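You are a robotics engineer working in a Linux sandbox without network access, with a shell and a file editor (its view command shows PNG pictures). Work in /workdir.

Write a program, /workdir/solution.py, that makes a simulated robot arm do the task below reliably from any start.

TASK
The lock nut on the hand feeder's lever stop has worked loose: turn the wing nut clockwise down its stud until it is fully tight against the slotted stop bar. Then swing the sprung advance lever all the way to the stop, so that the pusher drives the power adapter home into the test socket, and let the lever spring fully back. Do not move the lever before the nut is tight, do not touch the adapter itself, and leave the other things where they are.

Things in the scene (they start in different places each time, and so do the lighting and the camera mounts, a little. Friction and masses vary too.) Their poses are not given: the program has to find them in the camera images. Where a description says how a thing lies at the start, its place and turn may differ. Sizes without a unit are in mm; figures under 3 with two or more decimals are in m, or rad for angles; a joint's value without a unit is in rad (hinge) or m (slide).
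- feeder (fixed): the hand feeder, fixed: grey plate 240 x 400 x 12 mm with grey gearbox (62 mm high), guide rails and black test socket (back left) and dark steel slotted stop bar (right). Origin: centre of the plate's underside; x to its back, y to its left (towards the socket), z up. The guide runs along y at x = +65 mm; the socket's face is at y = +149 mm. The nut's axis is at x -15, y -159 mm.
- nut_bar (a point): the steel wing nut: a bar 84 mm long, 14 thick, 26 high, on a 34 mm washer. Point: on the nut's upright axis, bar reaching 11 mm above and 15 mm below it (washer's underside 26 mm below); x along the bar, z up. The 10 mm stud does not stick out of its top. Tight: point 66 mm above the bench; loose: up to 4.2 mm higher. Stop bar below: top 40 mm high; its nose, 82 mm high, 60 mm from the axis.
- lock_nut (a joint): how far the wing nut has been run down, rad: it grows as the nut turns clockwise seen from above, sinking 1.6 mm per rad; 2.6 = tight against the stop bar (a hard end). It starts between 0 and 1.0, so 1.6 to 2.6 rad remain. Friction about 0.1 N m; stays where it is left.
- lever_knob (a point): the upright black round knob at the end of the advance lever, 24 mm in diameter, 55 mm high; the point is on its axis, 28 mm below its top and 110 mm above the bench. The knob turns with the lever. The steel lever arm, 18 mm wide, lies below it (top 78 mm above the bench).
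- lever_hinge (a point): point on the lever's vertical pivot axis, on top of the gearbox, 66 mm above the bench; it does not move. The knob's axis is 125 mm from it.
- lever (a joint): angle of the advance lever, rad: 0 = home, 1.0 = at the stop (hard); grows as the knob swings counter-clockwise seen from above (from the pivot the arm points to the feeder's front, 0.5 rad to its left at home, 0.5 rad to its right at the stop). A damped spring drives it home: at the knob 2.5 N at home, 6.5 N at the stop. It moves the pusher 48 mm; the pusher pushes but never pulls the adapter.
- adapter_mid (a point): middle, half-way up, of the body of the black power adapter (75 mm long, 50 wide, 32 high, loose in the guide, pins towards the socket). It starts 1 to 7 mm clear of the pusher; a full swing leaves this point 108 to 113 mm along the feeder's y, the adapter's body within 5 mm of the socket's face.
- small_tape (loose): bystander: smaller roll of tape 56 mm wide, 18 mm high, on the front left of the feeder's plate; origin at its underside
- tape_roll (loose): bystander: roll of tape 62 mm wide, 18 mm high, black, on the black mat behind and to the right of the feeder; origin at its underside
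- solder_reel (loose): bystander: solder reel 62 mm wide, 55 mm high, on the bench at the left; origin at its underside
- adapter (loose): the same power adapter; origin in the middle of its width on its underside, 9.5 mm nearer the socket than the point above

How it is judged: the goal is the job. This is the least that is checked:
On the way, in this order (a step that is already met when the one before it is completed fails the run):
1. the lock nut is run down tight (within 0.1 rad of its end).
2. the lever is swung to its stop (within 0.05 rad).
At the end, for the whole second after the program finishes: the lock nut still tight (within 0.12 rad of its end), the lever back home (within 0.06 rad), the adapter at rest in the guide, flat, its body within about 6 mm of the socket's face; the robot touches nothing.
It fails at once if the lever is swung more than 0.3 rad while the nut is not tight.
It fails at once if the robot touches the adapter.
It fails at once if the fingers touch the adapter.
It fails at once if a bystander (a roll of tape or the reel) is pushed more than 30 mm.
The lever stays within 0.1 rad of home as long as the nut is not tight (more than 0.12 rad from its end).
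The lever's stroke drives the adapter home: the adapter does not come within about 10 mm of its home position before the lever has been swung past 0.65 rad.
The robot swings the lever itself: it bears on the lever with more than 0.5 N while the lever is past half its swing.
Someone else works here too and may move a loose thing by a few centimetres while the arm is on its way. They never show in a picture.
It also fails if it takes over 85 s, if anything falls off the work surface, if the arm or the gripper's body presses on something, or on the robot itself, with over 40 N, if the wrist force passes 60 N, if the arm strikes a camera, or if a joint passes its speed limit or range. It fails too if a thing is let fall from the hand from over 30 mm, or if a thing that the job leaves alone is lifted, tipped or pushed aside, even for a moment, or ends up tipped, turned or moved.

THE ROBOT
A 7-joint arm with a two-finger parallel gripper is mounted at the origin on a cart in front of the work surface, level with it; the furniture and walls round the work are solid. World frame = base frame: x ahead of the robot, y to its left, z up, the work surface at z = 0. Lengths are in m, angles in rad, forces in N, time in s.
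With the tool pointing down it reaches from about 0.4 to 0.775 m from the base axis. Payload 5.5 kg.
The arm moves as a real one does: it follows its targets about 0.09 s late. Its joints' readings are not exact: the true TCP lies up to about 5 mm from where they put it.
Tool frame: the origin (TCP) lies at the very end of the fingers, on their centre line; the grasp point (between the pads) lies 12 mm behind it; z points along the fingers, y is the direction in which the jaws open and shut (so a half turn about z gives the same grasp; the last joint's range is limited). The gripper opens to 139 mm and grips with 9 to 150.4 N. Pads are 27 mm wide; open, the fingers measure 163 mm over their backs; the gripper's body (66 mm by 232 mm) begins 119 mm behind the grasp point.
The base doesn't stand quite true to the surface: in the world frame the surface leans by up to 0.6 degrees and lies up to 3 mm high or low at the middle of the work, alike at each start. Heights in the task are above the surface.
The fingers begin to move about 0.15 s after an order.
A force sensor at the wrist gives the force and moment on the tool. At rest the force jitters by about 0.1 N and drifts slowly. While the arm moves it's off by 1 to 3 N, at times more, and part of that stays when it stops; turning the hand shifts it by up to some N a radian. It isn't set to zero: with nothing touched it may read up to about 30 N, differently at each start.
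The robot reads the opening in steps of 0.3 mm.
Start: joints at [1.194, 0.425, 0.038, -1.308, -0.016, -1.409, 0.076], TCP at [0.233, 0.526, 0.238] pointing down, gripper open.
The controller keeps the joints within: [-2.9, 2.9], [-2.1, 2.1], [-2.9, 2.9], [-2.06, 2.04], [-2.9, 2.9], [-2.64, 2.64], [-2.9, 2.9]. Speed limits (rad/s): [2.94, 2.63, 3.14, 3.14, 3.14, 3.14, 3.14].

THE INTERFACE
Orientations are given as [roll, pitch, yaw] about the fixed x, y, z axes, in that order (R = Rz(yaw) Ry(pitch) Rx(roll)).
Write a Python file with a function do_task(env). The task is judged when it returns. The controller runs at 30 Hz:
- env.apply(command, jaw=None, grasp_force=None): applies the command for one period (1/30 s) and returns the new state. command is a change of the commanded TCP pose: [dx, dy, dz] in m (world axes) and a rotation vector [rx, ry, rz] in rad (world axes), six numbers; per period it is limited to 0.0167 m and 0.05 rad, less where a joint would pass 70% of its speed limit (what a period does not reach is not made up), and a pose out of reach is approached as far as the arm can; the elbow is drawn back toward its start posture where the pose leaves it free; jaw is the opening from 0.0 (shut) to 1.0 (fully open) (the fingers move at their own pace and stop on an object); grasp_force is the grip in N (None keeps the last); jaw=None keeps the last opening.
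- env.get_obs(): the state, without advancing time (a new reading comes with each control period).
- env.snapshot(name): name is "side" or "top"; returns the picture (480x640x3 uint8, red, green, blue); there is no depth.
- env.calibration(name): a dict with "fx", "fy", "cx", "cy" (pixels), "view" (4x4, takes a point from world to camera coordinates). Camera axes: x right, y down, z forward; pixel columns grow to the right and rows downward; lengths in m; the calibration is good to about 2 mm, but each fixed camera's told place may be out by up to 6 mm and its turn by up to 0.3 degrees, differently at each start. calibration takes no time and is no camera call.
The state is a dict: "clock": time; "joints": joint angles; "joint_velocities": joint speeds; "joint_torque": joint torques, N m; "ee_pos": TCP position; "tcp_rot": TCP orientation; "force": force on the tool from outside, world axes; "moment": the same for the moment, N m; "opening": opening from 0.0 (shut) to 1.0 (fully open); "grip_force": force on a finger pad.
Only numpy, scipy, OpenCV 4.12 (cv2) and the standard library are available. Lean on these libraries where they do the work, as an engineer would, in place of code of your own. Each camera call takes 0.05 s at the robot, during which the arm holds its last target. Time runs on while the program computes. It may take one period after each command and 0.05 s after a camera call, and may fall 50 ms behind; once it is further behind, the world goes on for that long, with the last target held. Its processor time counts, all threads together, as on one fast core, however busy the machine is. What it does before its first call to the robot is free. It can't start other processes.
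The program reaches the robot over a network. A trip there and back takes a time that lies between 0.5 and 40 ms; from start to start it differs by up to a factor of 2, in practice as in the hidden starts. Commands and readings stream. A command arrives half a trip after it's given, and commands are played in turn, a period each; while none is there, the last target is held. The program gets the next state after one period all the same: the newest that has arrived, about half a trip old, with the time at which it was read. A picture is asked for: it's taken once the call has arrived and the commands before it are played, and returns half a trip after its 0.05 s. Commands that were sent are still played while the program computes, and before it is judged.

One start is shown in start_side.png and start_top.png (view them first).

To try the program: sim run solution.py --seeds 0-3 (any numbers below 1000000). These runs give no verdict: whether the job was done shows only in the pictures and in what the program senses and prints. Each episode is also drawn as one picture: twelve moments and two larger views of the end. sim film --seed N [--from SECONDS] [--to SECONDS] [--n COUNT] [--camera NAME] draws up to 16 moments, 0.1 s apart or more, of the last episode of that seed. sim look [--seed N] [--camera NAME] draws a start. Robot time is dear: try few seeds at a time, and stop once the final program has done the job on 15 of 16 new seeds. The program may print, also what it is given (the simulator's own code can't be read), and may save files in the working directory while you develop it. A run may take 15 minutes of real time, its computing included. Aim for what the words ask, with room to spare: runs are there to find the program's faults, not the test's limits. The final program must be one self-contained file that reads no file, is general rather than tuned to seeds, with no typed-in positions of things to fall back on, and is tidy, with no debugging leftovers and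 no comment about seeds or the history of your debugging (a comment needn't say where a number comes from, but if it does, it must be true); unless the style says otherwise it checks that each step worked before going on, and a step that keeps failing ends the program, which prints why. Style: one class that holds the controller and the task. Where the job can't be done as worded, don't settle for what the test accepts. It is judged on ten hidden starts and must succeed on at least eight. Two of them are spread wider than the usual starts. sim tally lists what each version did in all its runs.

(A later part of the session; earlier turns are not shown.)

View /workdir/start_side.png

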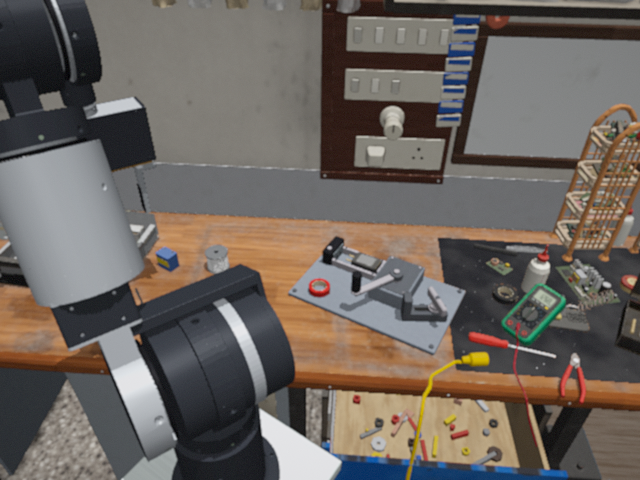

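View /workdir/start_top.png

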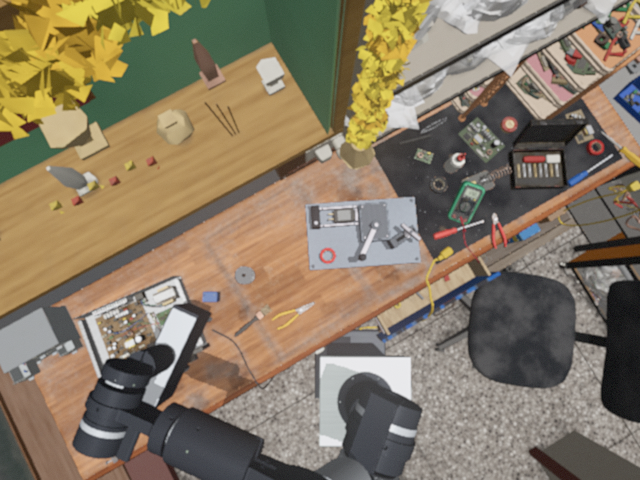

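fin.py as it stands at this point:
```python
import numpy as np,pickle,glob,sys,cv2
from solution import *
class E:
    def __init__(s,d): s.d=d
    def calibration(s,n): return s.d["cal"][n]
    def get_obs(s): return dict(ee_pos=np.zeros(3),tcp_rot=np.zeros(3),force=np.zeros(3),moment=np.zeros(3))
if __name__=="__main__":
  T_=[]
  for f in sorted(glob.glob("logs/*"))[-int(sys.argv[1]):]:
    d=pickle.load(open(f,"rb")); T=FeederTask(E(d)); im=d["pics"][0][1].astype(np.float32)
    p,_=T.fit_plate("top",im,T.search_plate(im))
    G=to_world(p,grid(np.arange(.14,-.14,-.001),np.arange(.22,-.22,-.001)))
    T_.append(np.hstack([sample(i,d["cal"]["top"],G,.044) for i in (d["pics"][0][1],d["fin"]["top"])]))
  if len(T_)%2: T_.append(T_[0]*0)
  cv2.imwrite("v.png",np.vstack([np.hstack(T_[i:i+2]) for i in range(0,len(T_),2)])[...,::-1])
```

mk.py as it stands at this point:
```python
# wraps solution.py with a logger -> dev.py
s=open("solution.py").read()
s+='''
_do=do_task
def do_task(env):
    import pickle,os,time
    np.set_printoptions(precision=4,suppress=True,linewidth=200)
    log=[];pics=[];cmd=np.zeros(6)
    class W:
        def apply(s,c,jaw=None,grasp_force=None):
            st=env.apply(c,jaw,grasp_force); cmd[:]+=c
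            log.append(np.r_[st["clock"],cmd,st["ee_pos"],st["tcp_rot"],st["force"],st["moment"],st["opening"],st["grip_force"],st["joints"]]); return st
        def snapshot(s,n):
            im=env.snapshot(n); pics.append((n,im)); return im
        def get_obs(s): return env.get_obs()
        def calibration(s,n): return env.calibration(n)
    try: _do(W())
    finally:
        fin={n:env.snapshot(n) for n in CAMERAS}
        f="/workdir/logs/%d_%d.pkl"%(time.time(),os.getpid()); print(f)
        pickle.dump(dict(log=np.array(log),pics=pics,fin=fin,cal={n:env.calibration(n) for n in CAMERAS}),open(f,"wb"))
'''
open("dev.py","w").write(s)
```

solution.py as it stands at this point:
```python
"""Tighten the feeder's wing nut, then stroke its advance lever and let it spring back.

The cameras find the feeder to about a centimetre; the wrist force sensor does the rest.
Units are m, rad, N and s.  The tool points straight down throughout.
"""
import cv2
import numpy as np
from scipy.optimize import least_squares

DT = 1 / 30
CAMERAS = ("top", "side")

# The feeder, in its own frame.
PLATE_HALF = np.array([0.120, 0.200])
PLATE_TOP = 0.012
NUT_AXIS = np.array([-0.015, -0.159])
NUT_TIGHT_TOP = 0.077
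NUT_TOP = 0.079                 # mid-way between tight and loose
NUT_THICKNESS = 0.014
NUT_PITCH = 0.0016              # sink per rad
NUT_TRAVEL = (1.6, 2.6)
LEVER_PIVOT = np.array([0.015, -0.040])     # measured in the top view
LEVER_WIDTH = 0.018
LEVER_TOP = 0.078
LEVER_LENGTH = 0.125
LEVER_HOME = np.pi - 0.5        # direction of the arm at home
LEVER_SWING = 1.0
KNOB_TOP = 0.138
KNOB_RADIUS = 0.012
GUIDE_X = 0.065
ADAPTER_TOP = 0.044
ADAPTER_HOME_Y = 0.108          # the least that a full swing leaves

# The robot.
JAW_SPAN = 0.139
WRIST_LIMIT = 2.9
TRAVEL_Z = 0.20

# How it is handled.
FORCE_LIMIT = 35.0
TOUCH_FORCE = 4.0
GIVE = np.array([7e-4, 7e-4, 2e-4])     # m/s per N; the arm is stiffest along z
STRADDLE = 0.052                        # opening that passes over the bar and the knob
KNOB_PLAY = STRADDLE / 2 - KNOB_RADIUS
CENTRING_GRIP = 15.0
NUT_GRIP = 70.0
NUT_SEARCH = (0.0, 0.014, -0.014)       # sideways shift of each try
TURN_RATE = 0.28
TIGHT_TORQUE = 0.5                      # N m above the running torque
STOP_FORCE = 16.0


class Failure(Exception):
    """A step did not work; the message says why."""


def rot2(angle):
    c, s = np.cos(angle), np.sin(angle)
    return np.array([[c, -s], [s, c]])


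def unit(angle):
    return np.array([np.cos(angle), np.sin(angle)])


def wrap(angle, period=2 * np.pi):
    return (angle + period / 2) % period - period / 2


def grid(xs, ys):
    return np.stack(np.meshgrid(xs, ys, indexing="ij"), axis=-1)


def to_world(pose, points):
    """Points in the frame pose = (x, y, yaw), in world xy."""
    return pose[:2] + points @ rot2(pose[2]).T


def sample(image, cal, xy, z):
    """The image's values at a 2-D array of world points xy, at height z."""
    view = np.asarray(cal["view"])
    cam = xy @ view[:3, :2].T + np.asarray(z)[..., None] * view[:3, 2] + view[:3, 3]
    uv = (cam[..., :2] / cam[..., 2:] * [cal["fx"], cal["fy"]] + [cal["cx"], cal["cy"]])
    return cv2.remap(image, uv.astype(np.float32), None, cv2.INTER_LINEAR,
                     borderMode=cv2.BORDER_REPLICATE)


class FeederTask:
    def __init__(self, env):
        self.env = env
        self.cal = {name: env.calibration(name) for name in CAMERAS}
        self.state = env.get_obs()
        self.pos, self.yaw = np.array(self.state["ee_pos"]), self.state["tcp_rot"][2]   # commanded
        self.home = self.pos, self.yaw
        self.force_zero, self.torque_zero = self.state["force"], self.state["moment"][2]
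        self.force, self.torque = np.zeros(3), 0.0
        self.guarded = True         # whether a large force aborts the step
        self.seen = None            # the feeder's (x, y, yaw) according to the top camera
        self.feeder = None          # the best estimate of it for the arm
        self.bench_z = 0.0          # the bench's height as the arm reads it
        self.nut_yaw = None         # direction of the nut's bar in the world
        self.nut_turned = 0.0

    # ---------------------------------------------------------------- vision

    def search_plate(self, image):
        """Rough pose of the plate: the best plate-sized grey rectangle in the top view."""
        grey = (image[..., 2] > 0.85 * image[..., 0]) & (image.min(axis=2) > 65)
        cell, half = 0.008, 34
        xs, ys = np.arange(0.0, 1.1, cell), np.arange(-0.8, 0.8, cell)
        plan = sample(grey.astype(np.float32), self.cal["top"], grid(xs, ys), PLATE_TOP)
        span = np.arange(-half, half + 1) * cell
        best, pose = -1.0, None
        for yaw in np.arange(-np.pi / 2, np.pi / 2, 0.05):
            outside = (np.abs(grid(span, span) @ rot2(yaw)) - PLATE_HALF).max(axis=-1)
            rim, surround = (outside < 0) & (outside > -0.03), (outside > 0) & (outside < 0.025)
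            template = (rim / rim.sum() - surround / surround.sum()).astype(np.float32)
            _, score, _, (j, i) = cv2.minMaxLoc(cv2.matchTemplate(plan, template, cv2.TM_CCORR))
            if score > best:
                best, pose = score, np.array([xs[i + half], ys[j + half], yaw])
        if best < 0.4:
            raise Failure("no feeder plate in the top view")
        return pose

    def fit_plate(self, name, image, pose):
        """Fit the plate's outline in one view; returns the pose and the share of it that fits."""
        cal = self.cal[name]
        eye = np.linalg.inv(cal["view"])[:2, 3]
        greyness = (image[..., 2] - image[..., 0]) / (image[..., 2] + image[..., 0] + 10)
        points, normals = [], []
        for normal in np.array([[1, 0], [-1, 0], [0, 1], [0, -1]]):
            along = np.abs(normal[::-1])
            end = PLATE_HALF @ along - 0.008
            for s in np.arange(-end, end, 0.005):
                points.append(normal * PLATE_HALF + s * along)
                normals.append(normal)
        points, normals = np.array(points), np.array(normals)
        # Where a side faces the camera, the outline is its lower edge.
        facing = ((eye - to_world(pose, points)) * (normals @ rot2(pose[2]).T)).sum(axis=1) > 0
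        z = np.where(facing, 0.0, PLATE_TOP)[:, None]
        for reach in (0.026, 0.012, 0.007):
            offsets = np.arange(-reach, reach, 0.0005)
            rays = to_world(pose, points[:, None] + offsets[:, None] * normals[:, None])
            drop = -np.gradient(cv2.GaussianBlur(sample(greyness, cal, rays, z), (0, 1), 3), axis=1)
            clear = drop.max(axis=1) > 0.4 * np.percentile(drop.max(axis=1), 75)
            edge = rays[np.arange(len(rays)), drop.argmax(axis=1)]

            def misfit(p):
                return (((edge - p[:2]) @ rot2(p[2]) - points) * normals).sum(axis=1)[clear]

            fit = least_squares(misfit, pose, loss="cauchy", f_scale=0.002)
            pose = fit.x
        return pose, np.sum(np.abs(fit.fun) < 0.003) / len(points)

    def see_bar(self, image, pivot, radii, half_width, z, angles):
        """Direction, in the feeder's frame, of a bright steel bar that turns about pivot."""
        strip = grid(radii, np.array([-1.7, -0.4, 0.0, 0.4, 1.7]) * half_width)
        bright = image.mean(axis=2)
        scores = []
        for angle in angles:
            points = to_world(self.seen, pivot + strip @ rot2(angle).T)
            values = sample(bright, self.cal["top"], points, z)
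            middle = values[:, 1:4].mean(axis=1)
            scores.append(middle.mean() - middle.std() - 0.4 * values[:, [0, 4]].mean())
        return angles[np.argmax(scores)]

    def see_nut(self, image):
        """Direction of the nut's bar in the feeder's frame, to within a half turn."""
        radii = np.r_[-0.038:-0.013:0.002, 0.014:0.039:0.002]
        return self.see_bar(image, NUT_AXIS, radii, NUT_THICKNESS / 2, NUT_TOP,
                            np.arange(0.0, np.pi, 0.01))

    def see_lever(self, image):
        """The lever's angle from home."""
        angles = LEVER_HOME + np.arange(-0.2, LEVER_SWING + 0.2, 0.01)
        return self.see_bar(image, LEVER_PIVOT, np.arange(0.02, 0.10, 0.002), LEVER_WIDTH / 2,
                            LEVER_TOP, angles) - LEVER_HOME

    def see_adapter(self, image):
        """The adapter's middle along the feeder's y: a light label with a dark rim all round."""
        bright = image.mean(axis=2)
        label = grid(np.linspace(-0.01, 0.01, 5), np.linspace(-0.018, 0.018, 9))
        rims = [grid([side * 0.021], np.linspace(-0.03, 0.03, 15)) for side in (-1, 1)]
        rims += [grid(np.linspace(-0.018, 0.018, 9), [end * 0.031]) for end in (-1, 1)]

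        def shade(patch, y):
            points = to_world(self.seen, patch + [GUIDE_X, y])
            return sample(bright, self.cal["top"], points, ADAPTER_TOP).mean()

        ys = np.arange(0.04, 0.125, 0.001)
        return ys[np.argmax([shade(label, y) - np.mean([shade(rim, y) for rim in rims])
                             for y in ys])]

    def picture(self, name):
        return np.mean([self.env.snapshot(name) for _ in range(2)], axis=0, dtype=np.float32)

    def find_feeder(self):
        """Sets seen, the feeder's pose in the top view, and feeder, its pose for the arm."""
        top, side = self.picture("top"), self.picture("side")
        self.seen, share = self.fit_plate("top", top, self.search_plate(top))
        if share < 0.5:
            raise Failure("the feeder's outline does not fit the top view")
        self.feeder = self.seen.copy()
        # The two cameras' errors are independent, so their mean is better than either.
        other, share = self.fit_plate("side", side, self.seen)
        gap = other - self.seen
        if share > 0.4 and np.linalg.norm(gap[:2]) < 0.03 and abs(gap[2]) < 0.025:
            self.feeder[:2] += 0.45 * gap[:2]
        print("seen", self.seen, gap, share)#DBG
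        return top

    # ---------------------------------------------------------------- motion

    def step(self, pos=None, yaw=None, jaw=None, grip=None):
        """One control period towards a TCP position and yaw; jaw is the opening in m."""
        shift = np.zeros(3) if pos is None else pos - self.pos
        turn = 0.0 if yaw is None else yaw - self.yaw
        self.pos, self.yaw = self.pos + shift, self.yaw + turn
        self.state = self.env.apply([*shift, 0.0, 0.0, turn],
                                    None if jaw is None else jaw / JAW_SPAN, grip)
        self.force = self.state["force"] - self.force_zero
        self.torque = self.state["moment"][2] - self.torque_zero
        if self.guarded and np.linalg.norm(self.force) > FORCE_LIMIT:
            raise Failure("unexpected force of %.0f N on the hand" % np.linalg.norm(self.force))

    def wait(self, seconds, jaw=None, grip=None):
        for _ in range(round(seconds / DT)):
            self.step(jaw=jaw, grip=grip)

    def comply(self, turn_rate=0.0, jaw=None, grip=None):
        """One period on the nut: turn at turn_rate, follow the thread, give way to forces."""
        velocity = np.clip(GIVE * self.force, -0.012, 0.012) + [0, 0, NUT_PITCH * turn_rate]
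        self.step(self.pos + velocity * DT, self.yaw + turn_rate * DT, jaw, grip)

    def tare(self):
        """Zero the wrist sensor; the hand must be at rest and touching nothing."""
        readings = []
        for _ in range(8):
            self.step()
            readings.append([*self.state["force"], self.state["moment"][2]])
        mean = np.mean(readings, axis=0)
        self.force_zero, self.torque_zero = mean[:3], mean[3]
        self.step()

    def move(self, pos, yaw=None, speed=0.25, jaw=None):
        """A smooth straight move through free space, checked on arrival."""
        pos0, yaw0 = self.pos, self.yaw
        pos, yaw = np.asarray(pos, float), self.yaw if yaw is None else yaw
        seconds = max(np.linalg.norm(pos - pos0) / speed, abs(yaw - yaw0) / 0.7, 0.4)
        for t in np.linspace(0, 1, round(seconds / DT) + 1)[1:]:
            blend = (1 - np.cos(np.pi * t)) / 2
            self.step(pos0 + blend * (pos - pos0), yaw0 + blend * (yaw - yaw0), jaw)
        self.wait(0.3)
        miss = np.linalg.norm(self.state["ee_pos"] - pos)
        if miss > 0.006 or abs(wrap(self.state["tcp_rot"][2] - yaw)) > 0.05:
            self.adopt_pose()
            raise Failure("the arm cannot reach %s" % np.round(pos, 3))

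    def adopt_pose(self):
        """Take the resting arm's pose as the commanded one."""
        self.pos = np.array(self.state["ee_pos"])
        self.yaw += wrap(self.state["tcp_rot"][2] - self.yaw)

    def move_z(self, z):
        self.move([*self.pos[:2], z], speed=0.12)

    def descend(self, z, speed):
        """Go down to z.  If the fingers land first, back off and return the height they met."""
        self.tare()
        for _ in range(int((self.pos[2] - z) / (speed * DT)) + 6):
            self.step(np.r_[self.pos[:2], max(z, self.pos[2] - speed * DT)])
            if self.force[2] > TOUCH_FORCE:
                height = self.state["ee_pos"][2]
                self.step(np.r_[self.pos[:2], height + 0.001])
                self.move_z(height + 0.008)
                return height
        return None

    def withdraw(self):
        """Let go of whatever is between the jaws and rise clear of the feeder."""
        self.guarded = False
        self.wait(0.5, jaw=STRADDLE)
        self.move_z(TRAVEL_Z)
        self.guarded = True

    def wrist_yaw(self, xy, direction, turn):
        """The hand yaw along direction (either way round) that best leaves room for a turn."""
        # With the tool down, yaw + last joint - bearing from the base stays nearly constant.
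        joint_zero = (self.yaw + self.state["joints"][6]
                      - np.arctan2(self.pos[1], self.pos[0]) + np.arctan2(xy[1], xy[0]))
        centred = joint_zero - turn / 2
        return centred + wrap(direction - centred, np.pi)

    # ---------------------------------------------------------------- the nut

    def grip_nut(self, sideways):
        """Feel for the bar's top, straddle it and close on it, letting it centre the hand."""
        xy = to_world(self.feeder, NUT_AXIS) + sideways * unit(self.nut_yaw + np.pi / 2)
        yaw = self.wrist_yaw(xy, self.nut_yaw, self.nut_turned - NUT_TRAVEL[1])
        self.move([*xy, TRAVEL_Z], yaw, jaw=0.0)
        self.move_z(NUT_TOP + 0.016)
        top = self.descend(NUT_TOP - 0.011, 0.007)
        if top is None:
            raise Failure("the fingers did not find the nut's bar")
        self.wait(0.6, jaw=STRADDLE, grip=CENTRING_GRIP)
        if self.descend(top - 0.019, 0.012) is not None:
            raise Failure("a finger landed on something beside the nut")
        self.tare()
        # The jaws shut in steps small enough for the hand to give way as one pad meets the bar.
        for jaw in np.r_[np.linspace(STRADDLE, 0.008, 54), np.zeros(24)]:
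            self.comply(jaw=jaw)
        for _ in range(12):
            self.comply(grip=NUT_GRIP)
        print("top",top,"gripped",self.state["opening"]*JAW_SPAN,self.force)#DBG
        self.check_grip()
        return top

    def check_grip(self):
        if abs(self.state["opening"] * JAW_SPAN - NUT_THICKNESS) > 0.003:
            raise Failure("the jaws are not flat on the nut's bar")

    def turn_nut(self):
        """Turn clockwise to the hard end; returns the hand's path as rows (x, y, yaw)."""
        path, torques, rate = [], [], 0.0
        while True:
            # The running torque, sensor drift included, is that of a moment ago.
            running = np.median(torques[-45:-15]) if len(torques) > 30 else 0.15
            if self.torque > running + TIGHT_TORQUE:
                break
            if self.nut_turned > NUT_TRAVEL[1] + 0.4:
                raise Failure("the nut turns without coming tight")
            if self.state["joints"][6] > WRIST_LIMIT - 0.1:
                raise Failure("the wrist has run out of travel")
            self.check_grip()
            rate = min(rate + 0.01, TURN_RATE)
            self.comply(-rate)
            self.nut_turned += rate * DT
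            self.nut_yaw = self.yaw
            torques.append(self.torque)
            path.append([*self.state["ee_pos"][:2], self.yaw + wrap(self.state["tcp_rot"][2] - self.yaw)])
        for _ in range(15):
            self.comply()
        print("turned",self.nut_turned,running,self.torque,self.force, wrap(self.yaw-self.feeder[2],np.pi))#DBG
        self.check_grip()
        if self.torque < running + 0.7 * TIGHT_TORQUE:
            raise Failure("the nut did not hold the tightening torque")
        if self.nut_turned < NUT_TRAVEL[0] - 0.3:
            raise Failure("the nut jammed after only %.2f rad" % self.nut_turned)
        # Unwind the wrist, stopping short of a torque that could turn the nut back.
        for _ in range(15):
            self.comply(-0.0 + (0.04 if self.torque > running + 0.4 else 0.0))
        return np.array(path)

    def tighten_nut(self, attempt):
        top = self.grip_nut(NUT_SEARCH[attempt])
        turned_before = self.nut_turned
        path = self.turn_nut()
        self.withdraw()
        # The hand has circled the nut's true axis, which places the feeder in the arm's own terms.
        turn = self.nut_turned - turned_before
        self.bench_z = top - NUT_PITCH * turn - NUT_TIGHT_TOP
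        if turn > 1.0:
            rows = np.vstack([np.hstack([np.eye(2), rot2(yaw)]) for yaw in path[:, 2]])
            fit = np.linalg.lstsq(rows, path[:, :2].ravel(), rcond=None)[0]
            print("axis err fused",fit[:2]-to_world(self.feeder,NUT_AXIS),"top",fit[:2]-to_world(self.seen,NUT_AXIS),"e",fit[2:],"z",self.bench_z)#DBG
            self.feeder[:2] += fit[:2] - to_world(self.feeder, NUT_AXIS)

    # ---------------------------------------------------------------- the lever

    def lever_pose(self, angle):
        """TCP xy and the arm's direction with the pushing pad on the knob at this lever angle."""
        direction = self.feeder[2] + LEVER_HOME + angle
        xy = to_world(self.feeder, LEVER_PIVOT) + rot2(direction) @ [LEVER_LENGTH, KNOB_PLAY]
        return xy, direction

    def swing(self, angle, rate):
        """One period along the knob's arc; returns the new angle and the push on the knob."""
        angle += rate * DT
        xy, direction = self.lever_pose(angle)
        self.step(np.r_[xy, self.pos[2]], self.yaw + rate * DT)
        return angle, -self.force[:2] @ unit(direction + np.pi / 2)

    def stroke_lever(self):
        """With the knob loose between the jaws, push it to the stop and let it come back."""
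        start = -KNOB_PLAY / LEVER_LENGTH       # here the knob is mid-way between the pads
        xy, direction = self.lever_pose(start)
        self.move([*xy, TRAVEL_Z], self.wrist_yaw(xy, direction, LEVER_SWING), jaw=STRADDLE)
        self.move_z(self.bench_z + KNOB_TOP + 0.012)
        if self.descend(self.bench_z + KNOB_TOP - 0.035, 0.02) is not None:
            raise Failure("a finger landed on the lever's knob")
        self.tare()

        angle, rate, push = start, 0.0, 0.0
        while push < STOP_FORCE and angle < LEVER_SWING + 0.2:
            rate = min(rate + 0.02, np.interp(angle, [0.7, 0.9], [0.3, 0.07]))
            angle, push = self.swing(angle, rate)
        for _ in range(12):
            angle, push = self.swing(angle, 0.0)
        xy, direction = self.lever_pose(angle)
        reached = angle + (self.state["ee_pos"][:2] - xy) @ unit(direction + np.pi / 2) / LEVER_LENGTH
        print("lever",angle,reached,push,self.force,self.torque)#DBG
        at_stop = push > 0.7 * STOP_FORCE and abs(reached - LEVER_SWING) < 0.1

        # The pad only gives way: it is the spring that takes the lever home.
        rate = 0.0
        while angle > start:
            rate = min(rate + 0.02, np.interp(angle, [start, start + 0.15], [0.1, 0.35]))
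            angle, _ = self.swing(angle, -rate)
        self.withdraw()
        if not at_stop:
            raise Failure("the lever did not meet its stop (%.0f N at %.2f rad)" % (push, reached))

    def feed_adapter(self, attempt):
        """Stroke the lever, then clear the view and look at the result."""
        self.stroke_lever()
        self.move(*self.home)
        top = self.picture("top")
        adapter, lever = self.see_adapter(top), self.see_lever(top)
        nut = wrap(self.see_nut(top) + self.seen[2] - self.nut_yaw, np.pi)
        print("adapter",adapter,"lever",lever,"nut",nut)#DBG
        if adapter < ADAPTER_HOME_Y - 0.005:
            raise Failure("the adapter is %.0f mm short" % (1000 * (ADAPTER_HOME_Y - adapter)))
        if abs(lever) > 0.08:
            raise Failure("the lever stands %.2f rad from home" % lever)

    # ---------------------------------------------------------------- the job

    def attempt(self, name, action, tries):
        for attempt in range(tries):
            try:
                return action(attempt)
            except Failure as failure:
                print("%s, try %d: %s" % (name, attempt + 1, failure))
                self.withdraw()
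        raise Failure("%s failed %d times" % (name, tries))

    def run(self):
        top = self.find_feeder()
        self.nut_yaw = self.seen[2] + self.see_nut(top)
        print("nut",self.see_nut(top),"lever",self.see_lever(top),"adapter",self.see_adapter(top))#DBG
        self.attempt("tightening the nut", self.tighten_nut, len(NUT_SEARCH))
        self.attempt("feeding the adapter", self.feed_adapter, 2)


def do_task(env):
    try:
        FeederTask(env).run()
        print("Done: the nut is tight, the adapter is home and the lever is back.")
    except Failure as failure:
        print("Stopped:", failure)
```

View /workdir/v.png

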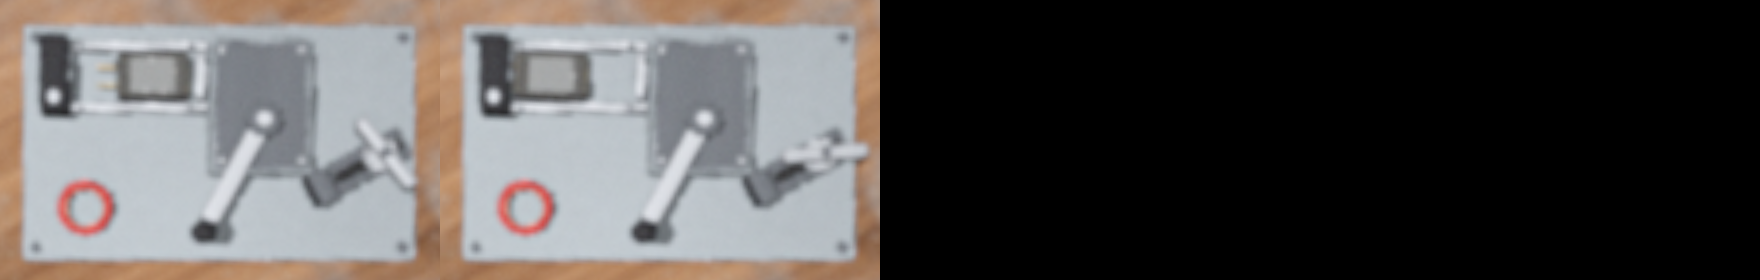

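```bash
cd /workdir; python3 - <<'E'
s=open("solution.py").read()
def rep(a,b):
    global s
    assert a in s,a
    s=s.replace(a,b)
rep('''        # The jaws shut in steps small enough for the hand to give way as one pad meets the bar.
        for jaw in np.r_[np.linspace(STRADDLE, 0.008, 54), np.zeros(24)]:
            self.comply(jaw=jaw)
        for _ in range(12):
            self.comply(grip=NUT_GRIP)
''','''        # The jaws shut slowly and weakly, so the hand gives way when one pad meets the bar first.
        for jaw in np.r_[np.linspace(STRADDLE, 0.0, 75), np.zeros(75)]:
            self.comply(jaw=jaw)
            if self.state["opening"] * JAW_SPAN < NUT_THICKNESS + 0.001:
                break
        for grip in [CENTRING_GRIP] * 12 + [NUT_GRIP] * 12:
            self.comply(jaw=0.0, grip=grip)
''')
rep("CENTRING_GRIP = 15.0","CENTRING_GRIP = 10.0")
rep('''        # Unwind the wrist, stopping short of a torque that could turn the nut back.
        for _ in range(15):
            self.comply(-0.0 + (0.04 if self.torque > running + 0.4 else 0.0))
''','')
rep('''        self.move_z(TRAVEL_Z)
        self.guarded = True''','''        self.move_z(max(self.pos[2], TRAVEL_Z))
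        self.guarded = True''')
rep('''            path.append([*self.state["ee_pos"][:2], self.yaw + wrap(self.state["tcp_rot"][2] - self.yaw)])''','''            path.append([*self.state["ee_pos"][:2], self.state["tcp_rot"][2]])''')
rep('''        nut = wrap(self.see_nut(top) + self.seen[2] - self.nut_yaw, np.pi)
        print("adapter",adapter,"lever",lever,"nut",nut)#DBG
''','''        print("adapter",adapter,"lever",lever)#DBG
''')
rep('''            raise Failure("the lever stands %.2f rad from home" % lever)
''','''            raise Failure("the lever stands %.2f rad from home" % lever)
        return top
''')
a=s.index("    def attempt("); b=s.index("def do_task")
s=s[:a]+'''    def persist(self, name, action, tries):
        """Run a step until it works, while there are tries and time left."""
        for attempt in range(tries):
            try:
                return action(attempt)
            except Failure as failure:
                print("%s, try %d: %s" % (name, attempt + 1, failure))
                self.withdraw()
            if self.state["clock"] > LAST_RETRY:
                break
        raise Failure("gave up %s" % name)

    def run(self):
        top = self.find_feeder()
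        self.nut_yaw = self.seen[2] + self.see_nut(top)
        print("nut",self.see_nut(top),"lever",self.see_lever(top),"adapter",self.see_adapter(top))#DBG
        self.persist("tightening the nut", self.tighten_nut, len(NUT_SEARCH))
        top = self.persist("feeding the adapter", self.feed_adapter, 2)
        print("nut end",wrap(self.seen[2] + self.see_nut(top) - self.nut_yaw, np.pi))#DBG
        if abs(wrap(self.seen[2] + self.see_nut(top) - self.nut_yaw, np.pi)) > 0.2:
            raise Failure("the nut does not point where the hand left it")


'''+s[b:]
rep("STOP_FORCE = 16.0","STOP_FORCE = 16.0\nLAST_RETRY = 58.0                       # later than this, another try would overrun")
rep("LEVER_WIDTH = 0.018","LEVER_WIDTH = 0.018")
open("solution.py","w").write(s)
E
mkdir -p looks; for i in $(seq 100 139); do p=$(sim look --seed $i --camera top | awk '{print $2}'); cp $p looks/$i.png; done
cat > lk.py <<'E'
import numpy as np,pickle,glob,cv2
from solution import *
from fin import E
np.set_printoptions(precision=3,suppress=True,linewidth=200)
d=pickle.load(open(sorted(glob.glob("logs/*"))[-1],"rb")); out=[]
for f in sorted(glob.glob("looks/*")):
    im=cv2.imread(f)[...,::-1].astype(np.float32); T=FeederTask(E(d))
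    p,q=T.fit_plate("top",im,T.search_plate(im)); T.seen=T.feeder=p
    r=min(np.linalg.norm(T.lever_pose(a)[0]) for a in np.arange(0,1,.05)); n=T.see_nut(im)
    print(f,p,"%.2f nut %.2f lev %.2f ad %.3f rmin %.3f rnut %.3f"%(q,n,T.see_lever(im),T.see_adapter(im),r,np.linalg.norm(to_world(p,NUT_AXIS))))
    G=to_world(p,NUT_AXIS+grid(np.arange(.07,-.07,-.001),np.arange(.07,-.07,-.001)))
    c=sample(im,d["cal"]["top"],G,.079).astype(np.uint8).copy()
    for s in(-1,1): cv2.circle(c,(int(70-s*50*np.sin(n)),int(70-s*50*np.cos(n))),2,(255,0,0),-1)
    out.append(c)
cv2.imwrite("v.png",np.vstack([np.hstack(out[i:i+10]) for i in range(0,40,10)])[...,::-1])
E
python3 lk.py
```

View /workdir/v.png

```text
looks/100.png [0.538 0.155 0.064] 0.98 nut 0.61 lev 0.01 ad 0.122 rmin 0.442 rnut 0.534
looks/101.png [0.586 0.185 0.268] 0.83 nut 0.74 lev -0.01 ad 0.124 rmin 0.504 rnut 0.614
looks/102.png [0.587 0.117 0.202] 1.00 nut 0.35 lev -0.04 ad 0.123 rmin 0.490 rnut 0.606
looks/103.png [0.525 0.172 0.397] 0.99 nut 0.45 lev -0.02 ad 0.061 rmin 0.446 rnut 0.573
looks/104.png [0.548 0.241 0.112] 0.91 nut 0.54 lev -0.03 ad 0.068 rmin 0.476 rnut 0.556
looks/105.png [0.603 0.104 0.286] 1.00 nut 0.33 lev -0.03 ad 0.123 rmin 0.506 rnut 0.635
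looks/106.png [0.627 0.164 0.218] 1.00 nut 0.42 lev -0.01 ad 0.124 rmin 0.537 rnut 0.647
looks/107.png [0.533 0.14  0.367] 0.99 nut 0.17 lev -0.05 ad 0.124 rmin 0.446 rnut 0.576
looks/108.png [0.603 0.194 0.17 ] 1.00 nut 0.24 lev -0.03 ad 0.062 rmin 0.519 rnut 0.617
looks/109.png [0.543 0.256 0.169] 0.91 nut 0.46 lev -0.01 ad 0.062 rmin 0.480 rnut 0.564
looks/110.png [0.531 0.201 0.228] 0.99 nut 0.71 lev -0.03 ad 0.065 rmin 0.453 rnut 0.554
looks/111.png [0.556 0.15  0.343] 0.93 nut 1.03 lev -0.02 ad 0.064 rmin 0.469 rnut 0.595
looks/112.png [0.557 0.138 0.076] 1.00 nut 0.32 lev -0.03 ad 0.065 rmin 0.457 rnut 0.554
looks/113.png [0.593 0.092 0.27 ] 0.93 nut 0.24 lev -0.02 ad 0.124 rmin 0.495 rnut 0.625
looks/114.png [ 0.549 -0.005  0.323] 0.80 nut 0.71 lev -0.02 ad 0.068 rmin 0.451 rnut 0.606
looks/115.png [0.569 0.212 0.381] 1.00 nut 0.45 lev -0.03 ad 0.063 rmin 0.498 rnut 0.617
looks/116.png [0.571 0.291 0.406] 0.99 nut 0.96 lev 0.02 ad 0.065 rmin 0.529 rnut 0.635
looks/117.png [0.543 0.108 0.172] 0.98 nut 1.00 lev -0.03 ad 0.124 rmin 0.444 rnut 0.558
looks/118.png [0.601 0.237 0.123] 0.99 nut 0.44 lev -0.02 ad 0.122 rmin 0.526 rnut 0.610
looks/119.png [0.536 0.282 0.138] 1.00 nut 0.13 lev -0.01 ad 0.061 rmin 0.482 rnut 0.557
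looks/120.png [0.589 0.168 0.324] 0.98 nut 0.21 lev 0.01 ad 0.065 rmin 0.505 rnut 0.625
looks/121.png [0.634 0.107 0.292] 0.66 nut 1.05 lev -0.06 ad 0.067 rmin 0.538 rnut 0.667
looks/122.png [0.603 0.165 0.159] 0.99 nut 1.02 lev 0.00 ad 0.124 rmin 0.512 rnut 0.614
looks/123.png [0.636 0.112 0.109] 1.00 nut 0.55 lev -0.01 ad 0.065 rmin 0.533 rnut 0.640
looks/124.png [0.566 0.09  0.365] 0.98 nut 1.05 lev -0.05 ad 0.069 rmin 0.471 rnut 0.612
looks/125.png [0.559 0.172 0.109] 1.00 nut 0.34 lev -0.04 ad 0.066 rmin 0.468 rnut 0.561
looks/126.png [0.644 0.163 0.458] 0.92 nut 0.38 lev 0.02 ad 0.124 rmin 0.562 rnut 0.701
looks/127.png [0.646 0.143 0.418] 0.97 nut 0.23 lev -0.03 ad 0.124 rmin 0.559 rnut 0.697
looks/128.png [0.585 0.09  0.239] 0.97 nut 1.10 lev 0.02 ad 0.124 rmin 0.486 rnut 0.612
looks/129.png [0.542 0.161 0.387] 0.94 nut 0.41 lev 0.02 ad 0.124 rmin 0.460 rnut 0.588
looks/130.png [0.568 0.018 0.236] 0.80 nut 0.32 lev 0.00 ad 0.066 rmin 0.467 rnut 0.607
looks/131.png [0.561 0.094 0.091] 0.92 nut 0.72 lev -0.05 ad 0.124 rmin 0.457 rnut 0.564
looks/132.png [0.586 0.122 0.377] 0.98 nut 1.09 lev 0.07 ad 0.124 rmin 0.495 rnut 0.631
looks/133.png [0.595 0.178 0.302] 0.98 nut 0.45 lev 0.00 ad 0.064 rmin 0.512 rnut 0.629
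looks/134.png [0.544 0.063 0.373] 0.95 nut 0.44 lev -0.02 ad 0.069 rmin 0.447 rnut 0.595
looks/135.png [0.658 0.133 0.43 ] 0.83 nut 0.36 lev -0.01 ad 0.061 rmin 0.570 rnut 0.711
looks/136.png [0.634 0.084 0.172] 0.82 nut 0.90 lev -0.03 ad 0.067 rmin 0.532 rnut 0.651
looks/137.png [0.683 0.017 0.319] 0.72 nut 0.53 lev -0.01 ad 0.065 rmin 0.584 rnut 0.732
looks/138.png [0.613 0.246 0.42 ] 1.00 nut 0.29 lev 0.01 ad 0.124 rmin 0.552 rnut 0.670
looks/139.png [0.484 0.167 0.054] 1.00 nut 0.64 lev -0.05 ad 0.061 rmin 0.391 rnut 0.477
```

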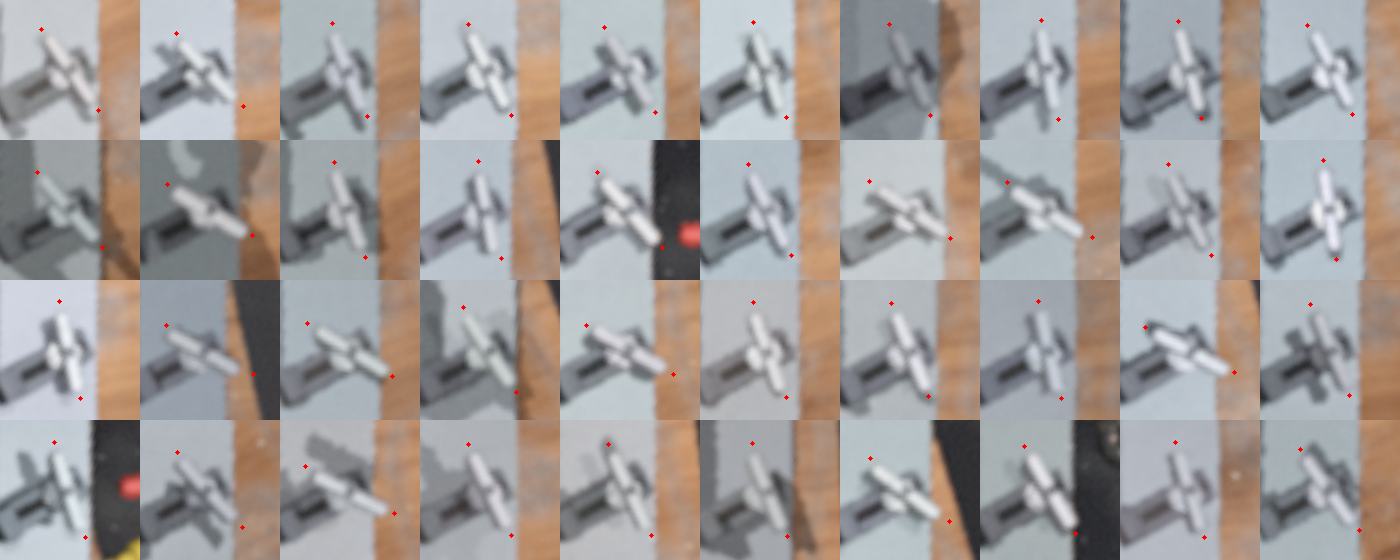

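```bash
cd /workdir; python3 - <<'E'
s=open("solution.py").read()
a='''        return ys[np.argmax([shade(label, y) - np.mean([shade(rim, y) for rim in rims])
                             for y in ys])]'''
assert a in s
s=s.replace(a,'''        return ys[np.argmax([shade(label, y) / (max(shade(rim, y) for rim in rims) + 1) for y in ys])]''')
s=s.replace('''        rims = [grid([side * 0.021], np.linspace(-0.03, 0.03, 15)) for side in (-1, 1)]
        rims += [grid(np.linspace(-0.018, 0.018, 9), [end * 0.031]) for end in (-1, 1)]
''','''        rims = [grid([-0.021, 0.021], np.linspace(-0.03, 0.03, 15))]
        rims += [grid(np.linspace(-0.018, 0.018, 9), [end]) for end in (-0.031, 0.031)]
''')
open("solution.py","w").write(s)
E
cat > ad.py <<'E'
import numpy as np,pickle,glob,cv2
from solution import *
from fin import E
d=pickle.load(open(sorted(glob.glob("logs/*"))[-1],"rb")); out=[]
ims=[cv2.imread(f)[...,::-1].astype(np.float32) for f in sorted(glob.glob("looks/*"))][:39]+[d["fin"]["top"].astype(np.float32)]
for im in ims:
    T=FeederTask(E(d))
    p,q=T.fit_plate("top",im,T.search_plate(im)); T.seen=T.feeder=p
    y=T.see_adapter(im); print("%.3f"%y,end=" ")
    G=to_world(p,grid(np.arange(.115,.015,-.001),np.arange(.19,-.01,-.001)))
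    c=sample(im,d["cal"]["top"],G,.044).astype(np.uint8).copy()
    cv2.circle(c,(int(190-y*1e3),50),2,(255,0,0),-1); out.append(c)
cv2.imwrite("v.png",np.vstack([np.hstack(out[i:i+8]) for i in range(0,40,8)])[...,::-1])
E
python3 ad.py
```

View /workdir/v.png

```text
0.064 0.068 0.065 0.061 0.068 0.062 0.062 0.063 0.062 0.062 0.065 0.064 0.065 0.067 0.067 0.061 0.065 0.065 0.061 0.061 0.065 0.069 0.065 0.067 0.069 0.068 0.061 0.066 0.065 0.067 0.065 0.069 0.063 0.064 0.070 0.061 0.066 0.065 0.064 0.108
```

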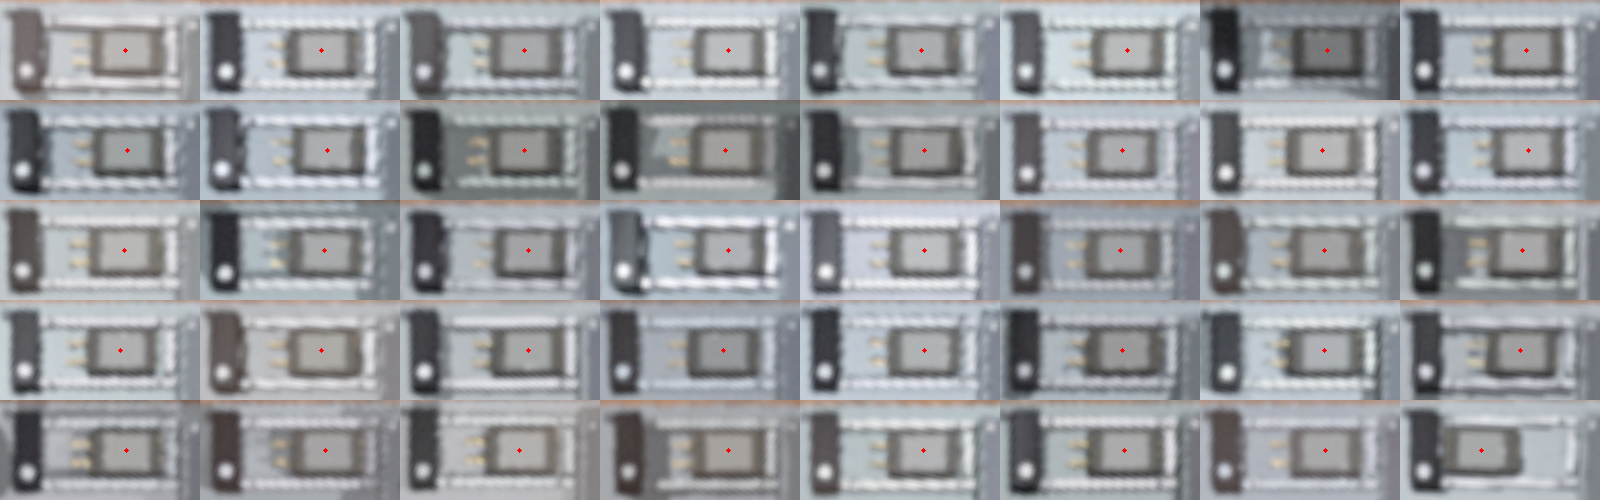

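```bash
cd /workdir; python3 mk.py; for s in 139 137 106; do sim run dev.py --seeds $s; done
sed 's/^        print("seen".*/        self.feeder[:2] += 0.026*unit(self.seen[2]+self.see_nut(top)+np.pi\/2)/' dev.py > dev_err.py; sim run dev_err.py --seeds 114
```

```text
seed 139: ran (46.36 s, 0.09 s of it while the program computed)
  peaks (forces smoothed over 0.04 s; joint_speed as a share of its limit): {'wrist_N': 21.54, 'joint_speed': 0.24}
  printed:
    seen [0.4946 0.1512 0.081 ] [-0.0032  0.0037 -0.002 ] 0.5163934426229508
    nut 0.63 lever -0.040000000000000036 adapter 0.06200000000000002
    top 0.08215318096902097 gripped 0.013980173035328048 [ 0.1962 -0.3603 -4.2866]
    turned 2.198000000000005 -0.03951205138606548 1.2061715134457558 [ 4.0074 -2.6017 -7.8831] -1.5680000000000038
    axis err fused [ 0.001  -0.0002] top [-0.0004  0.0015] e [-0.0002 -0.    ] z 0.0016363809690209535
    lever 1.038996704302381 1.0068812667296616 21.1521875958329 [-12.2424  17.2494   4.9943] 0.12933776091602767
    adapter 0.10800000000000007 lever -0.040000000000000036
    nut end 0.07640734641021041
    Done: the nut is tight, the adapter is home and the lever is back.
    /workdir/logs/1799222775_1705.pkl
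seed 139 drawn, picture: /workdir/pics/film_7_139.png
1 run
seed 137: stopped at 3.15 s: the arm or the gripper's body pressed on something with over 40 N (arm wrist1 on left_shelf_c3) (3.15 s, 0.1 s of it while the program computed)
  peaks (forces smoothed over 0.04 s; joint_speed as a share of its limit): {'wrist_N': 1.21, 'joint_speed': 0.26}
  printed:
    seen [0.6507 0.0075 0.2969] [ 0.0112 -0.0035 -0.0013] 0.48360655737704916
    nut 0.54 lever -0.009999999999999787 adapter 0.06500000000000003
seed 137 drawn, picture: /workdir/pics/film_8_137.png
1 run
seed 106: stopped at 2.96 s: the arm or the gripper's body pressed on something with over 40 N (arm wrist1 on left_shelf_c1) (2.96 s, 0.1 s of it while the program computed)
  peaks (forces smoothed over 0.04 s; joint_speed as a share of its limit): {'wrist_N': 3.06, 'joint_speed': 0.25}
  printed:
    seen [0.6282 0.1246 0.233 ] [0.0028 0.0036 0.0022] 0.7008196721311475
    nut 0.41000000000000003 lever 0.0 adapter 0.06300000000000003
seed 106 drawn, picture: /workdir/pics/film_9_106.png
1 run
seed 114: stopped at 10.02 s: the force at the wrist passed 60 N (10.02 s, 0.2 s of it while the program computed)
  peaks (forces smoothed over 0.04 s; joint_speed as a share of its limit): {'wrist_N': 62.03, 'joint_speed': 0.29}
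  printed:
    nut 0.7000000000000001 lever 0.0 adapter 0.06700000000000003
    tightening the nut, try 1: the fingers did not find the nut's bar
seed 114 drawn, picture: /workdir/pics/film_10_114.png
1 run
```

View /workdir/pics/film_8_137.png

View /workdir/pics/film_9_106.png

View /workdir/pics/film_10_114.png

```bash
cd /workdir; ls logs; sim look --camera foo
```

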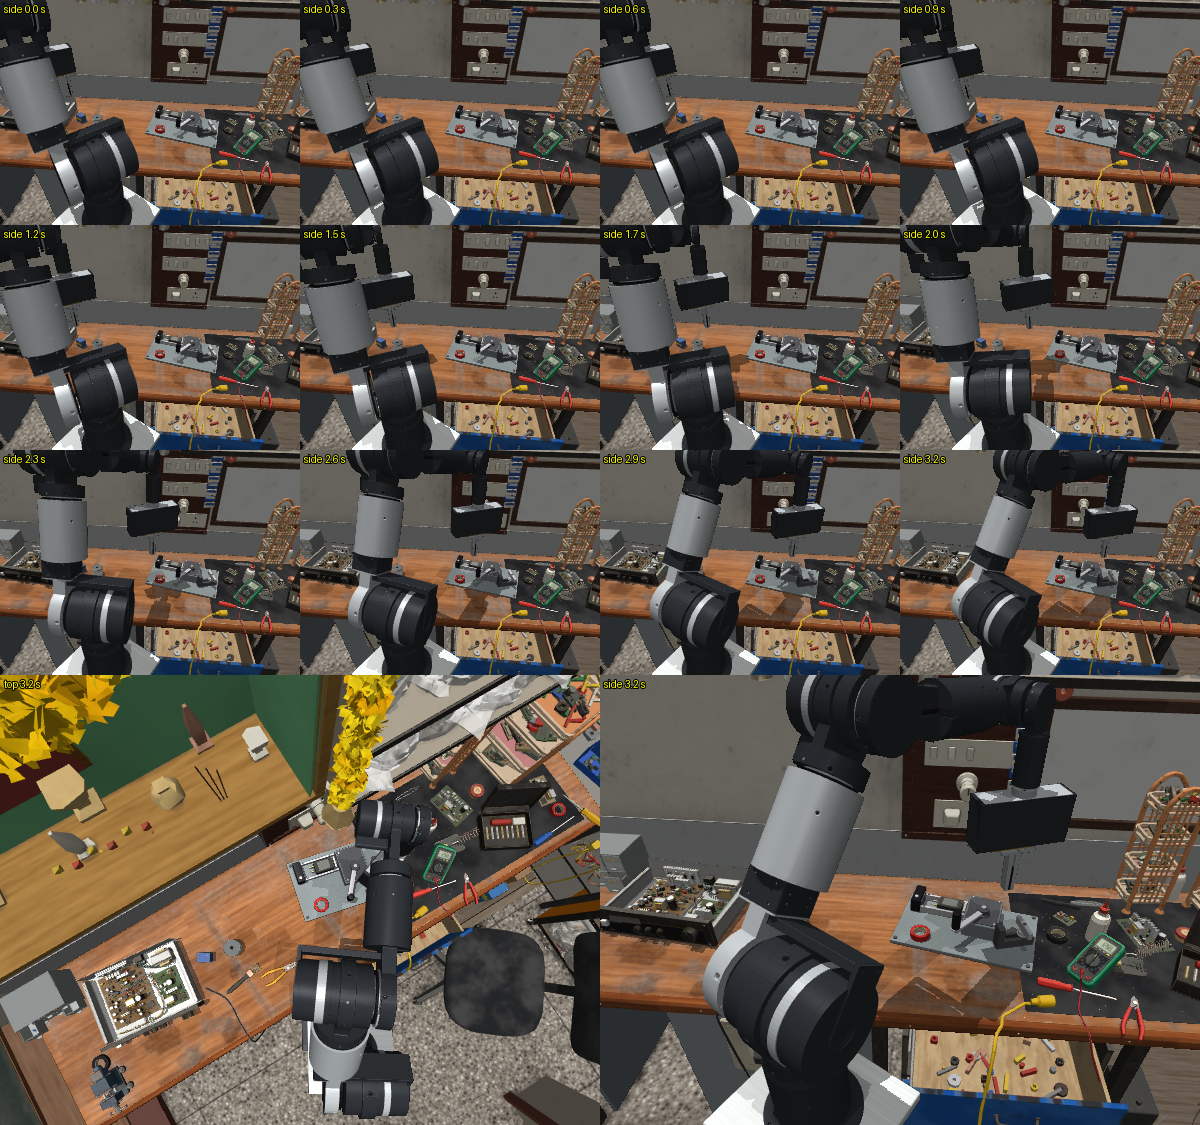

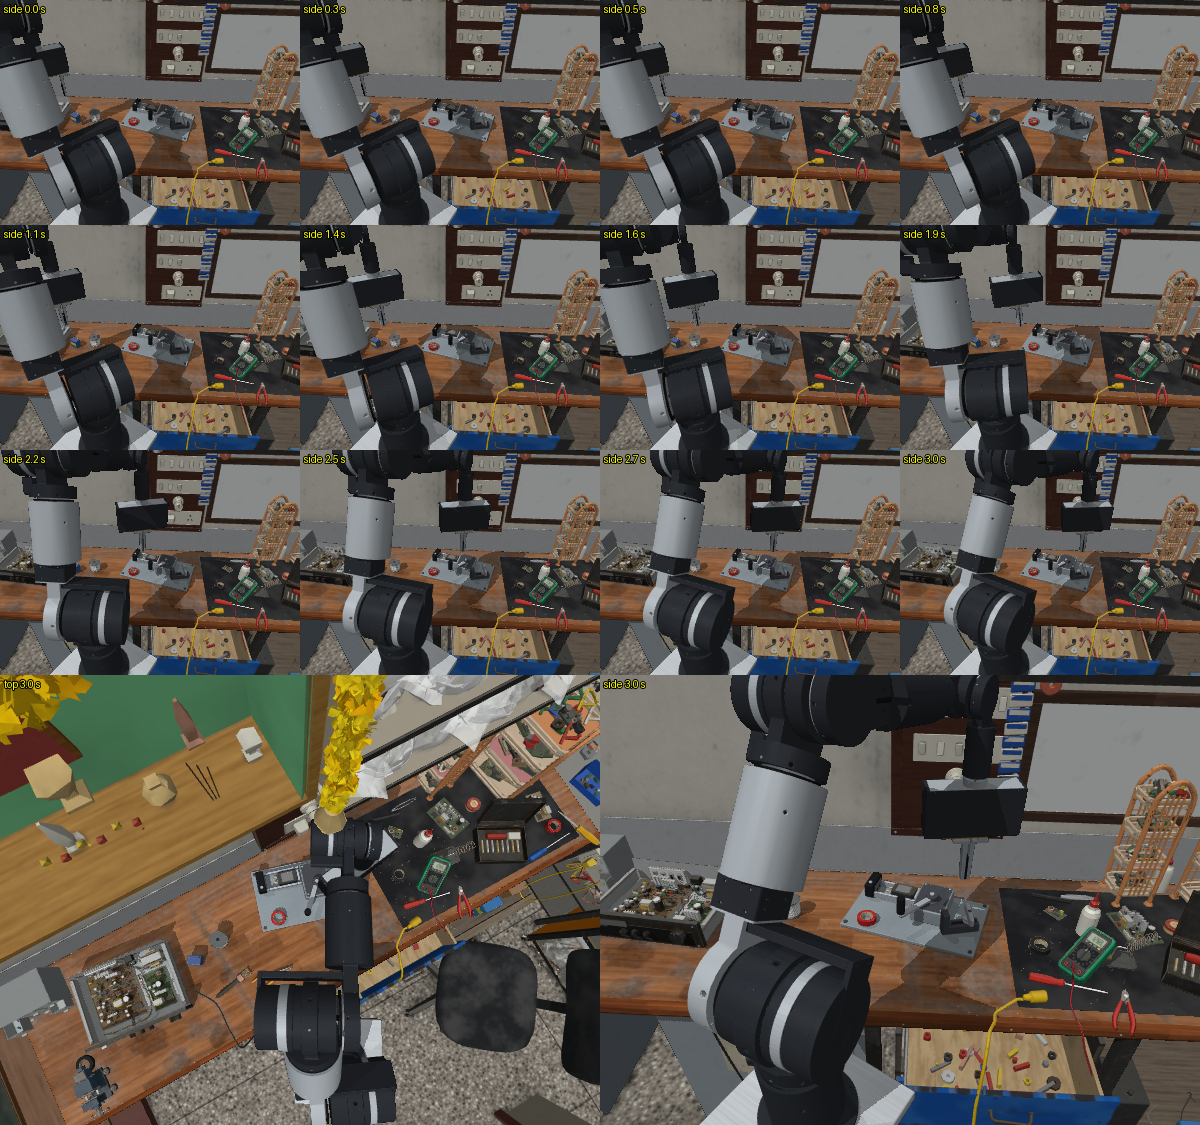

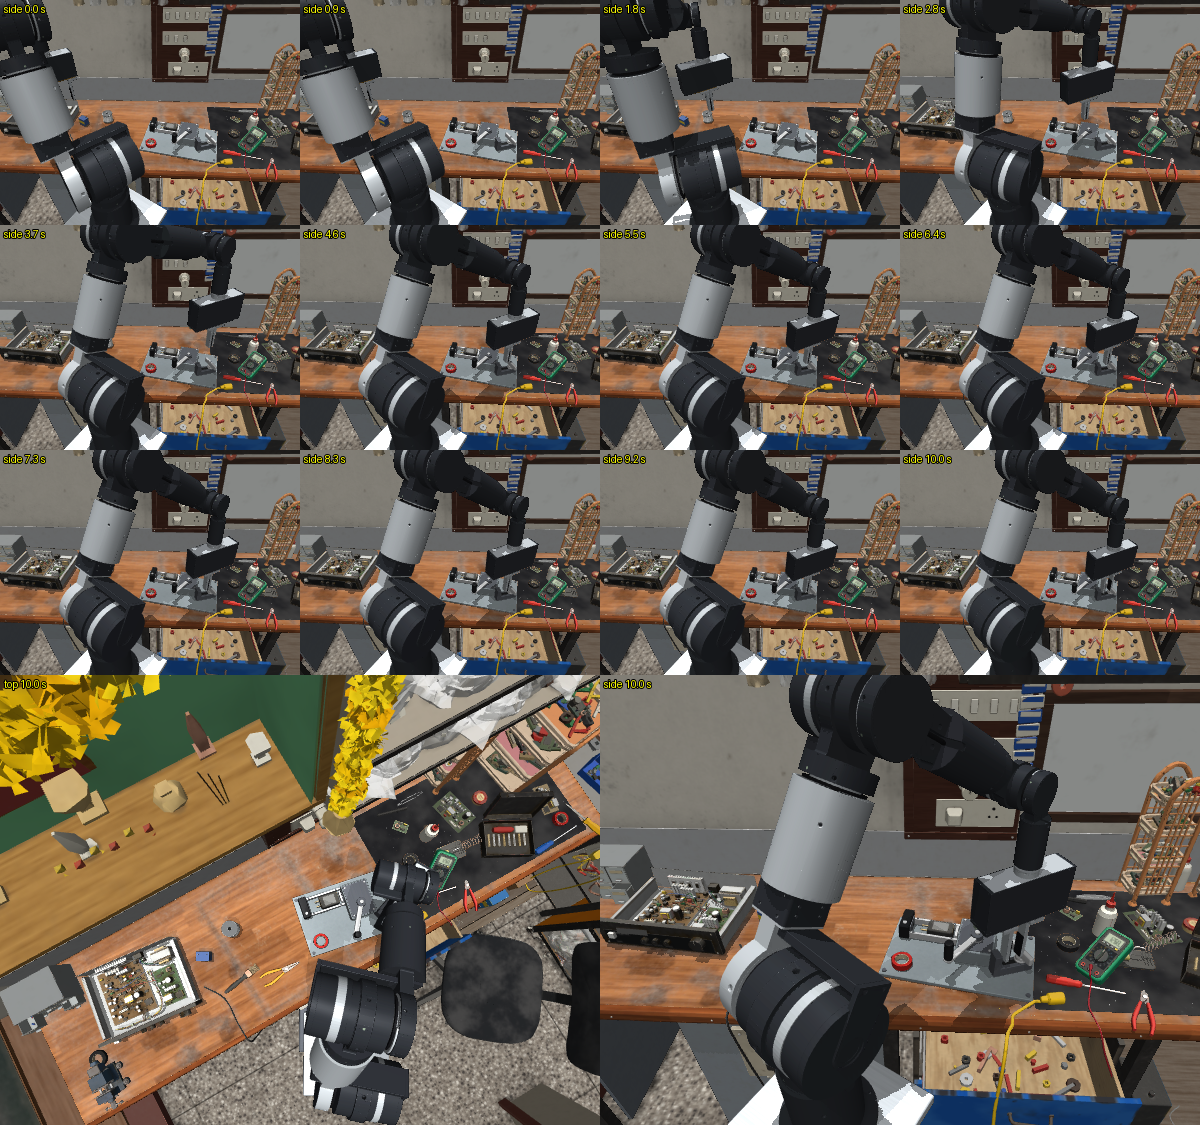

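```text
1799222234_1038.pkl
1799222402_1097.pkl
1799222775_1705.pkl
refused: cameras: side, top
```

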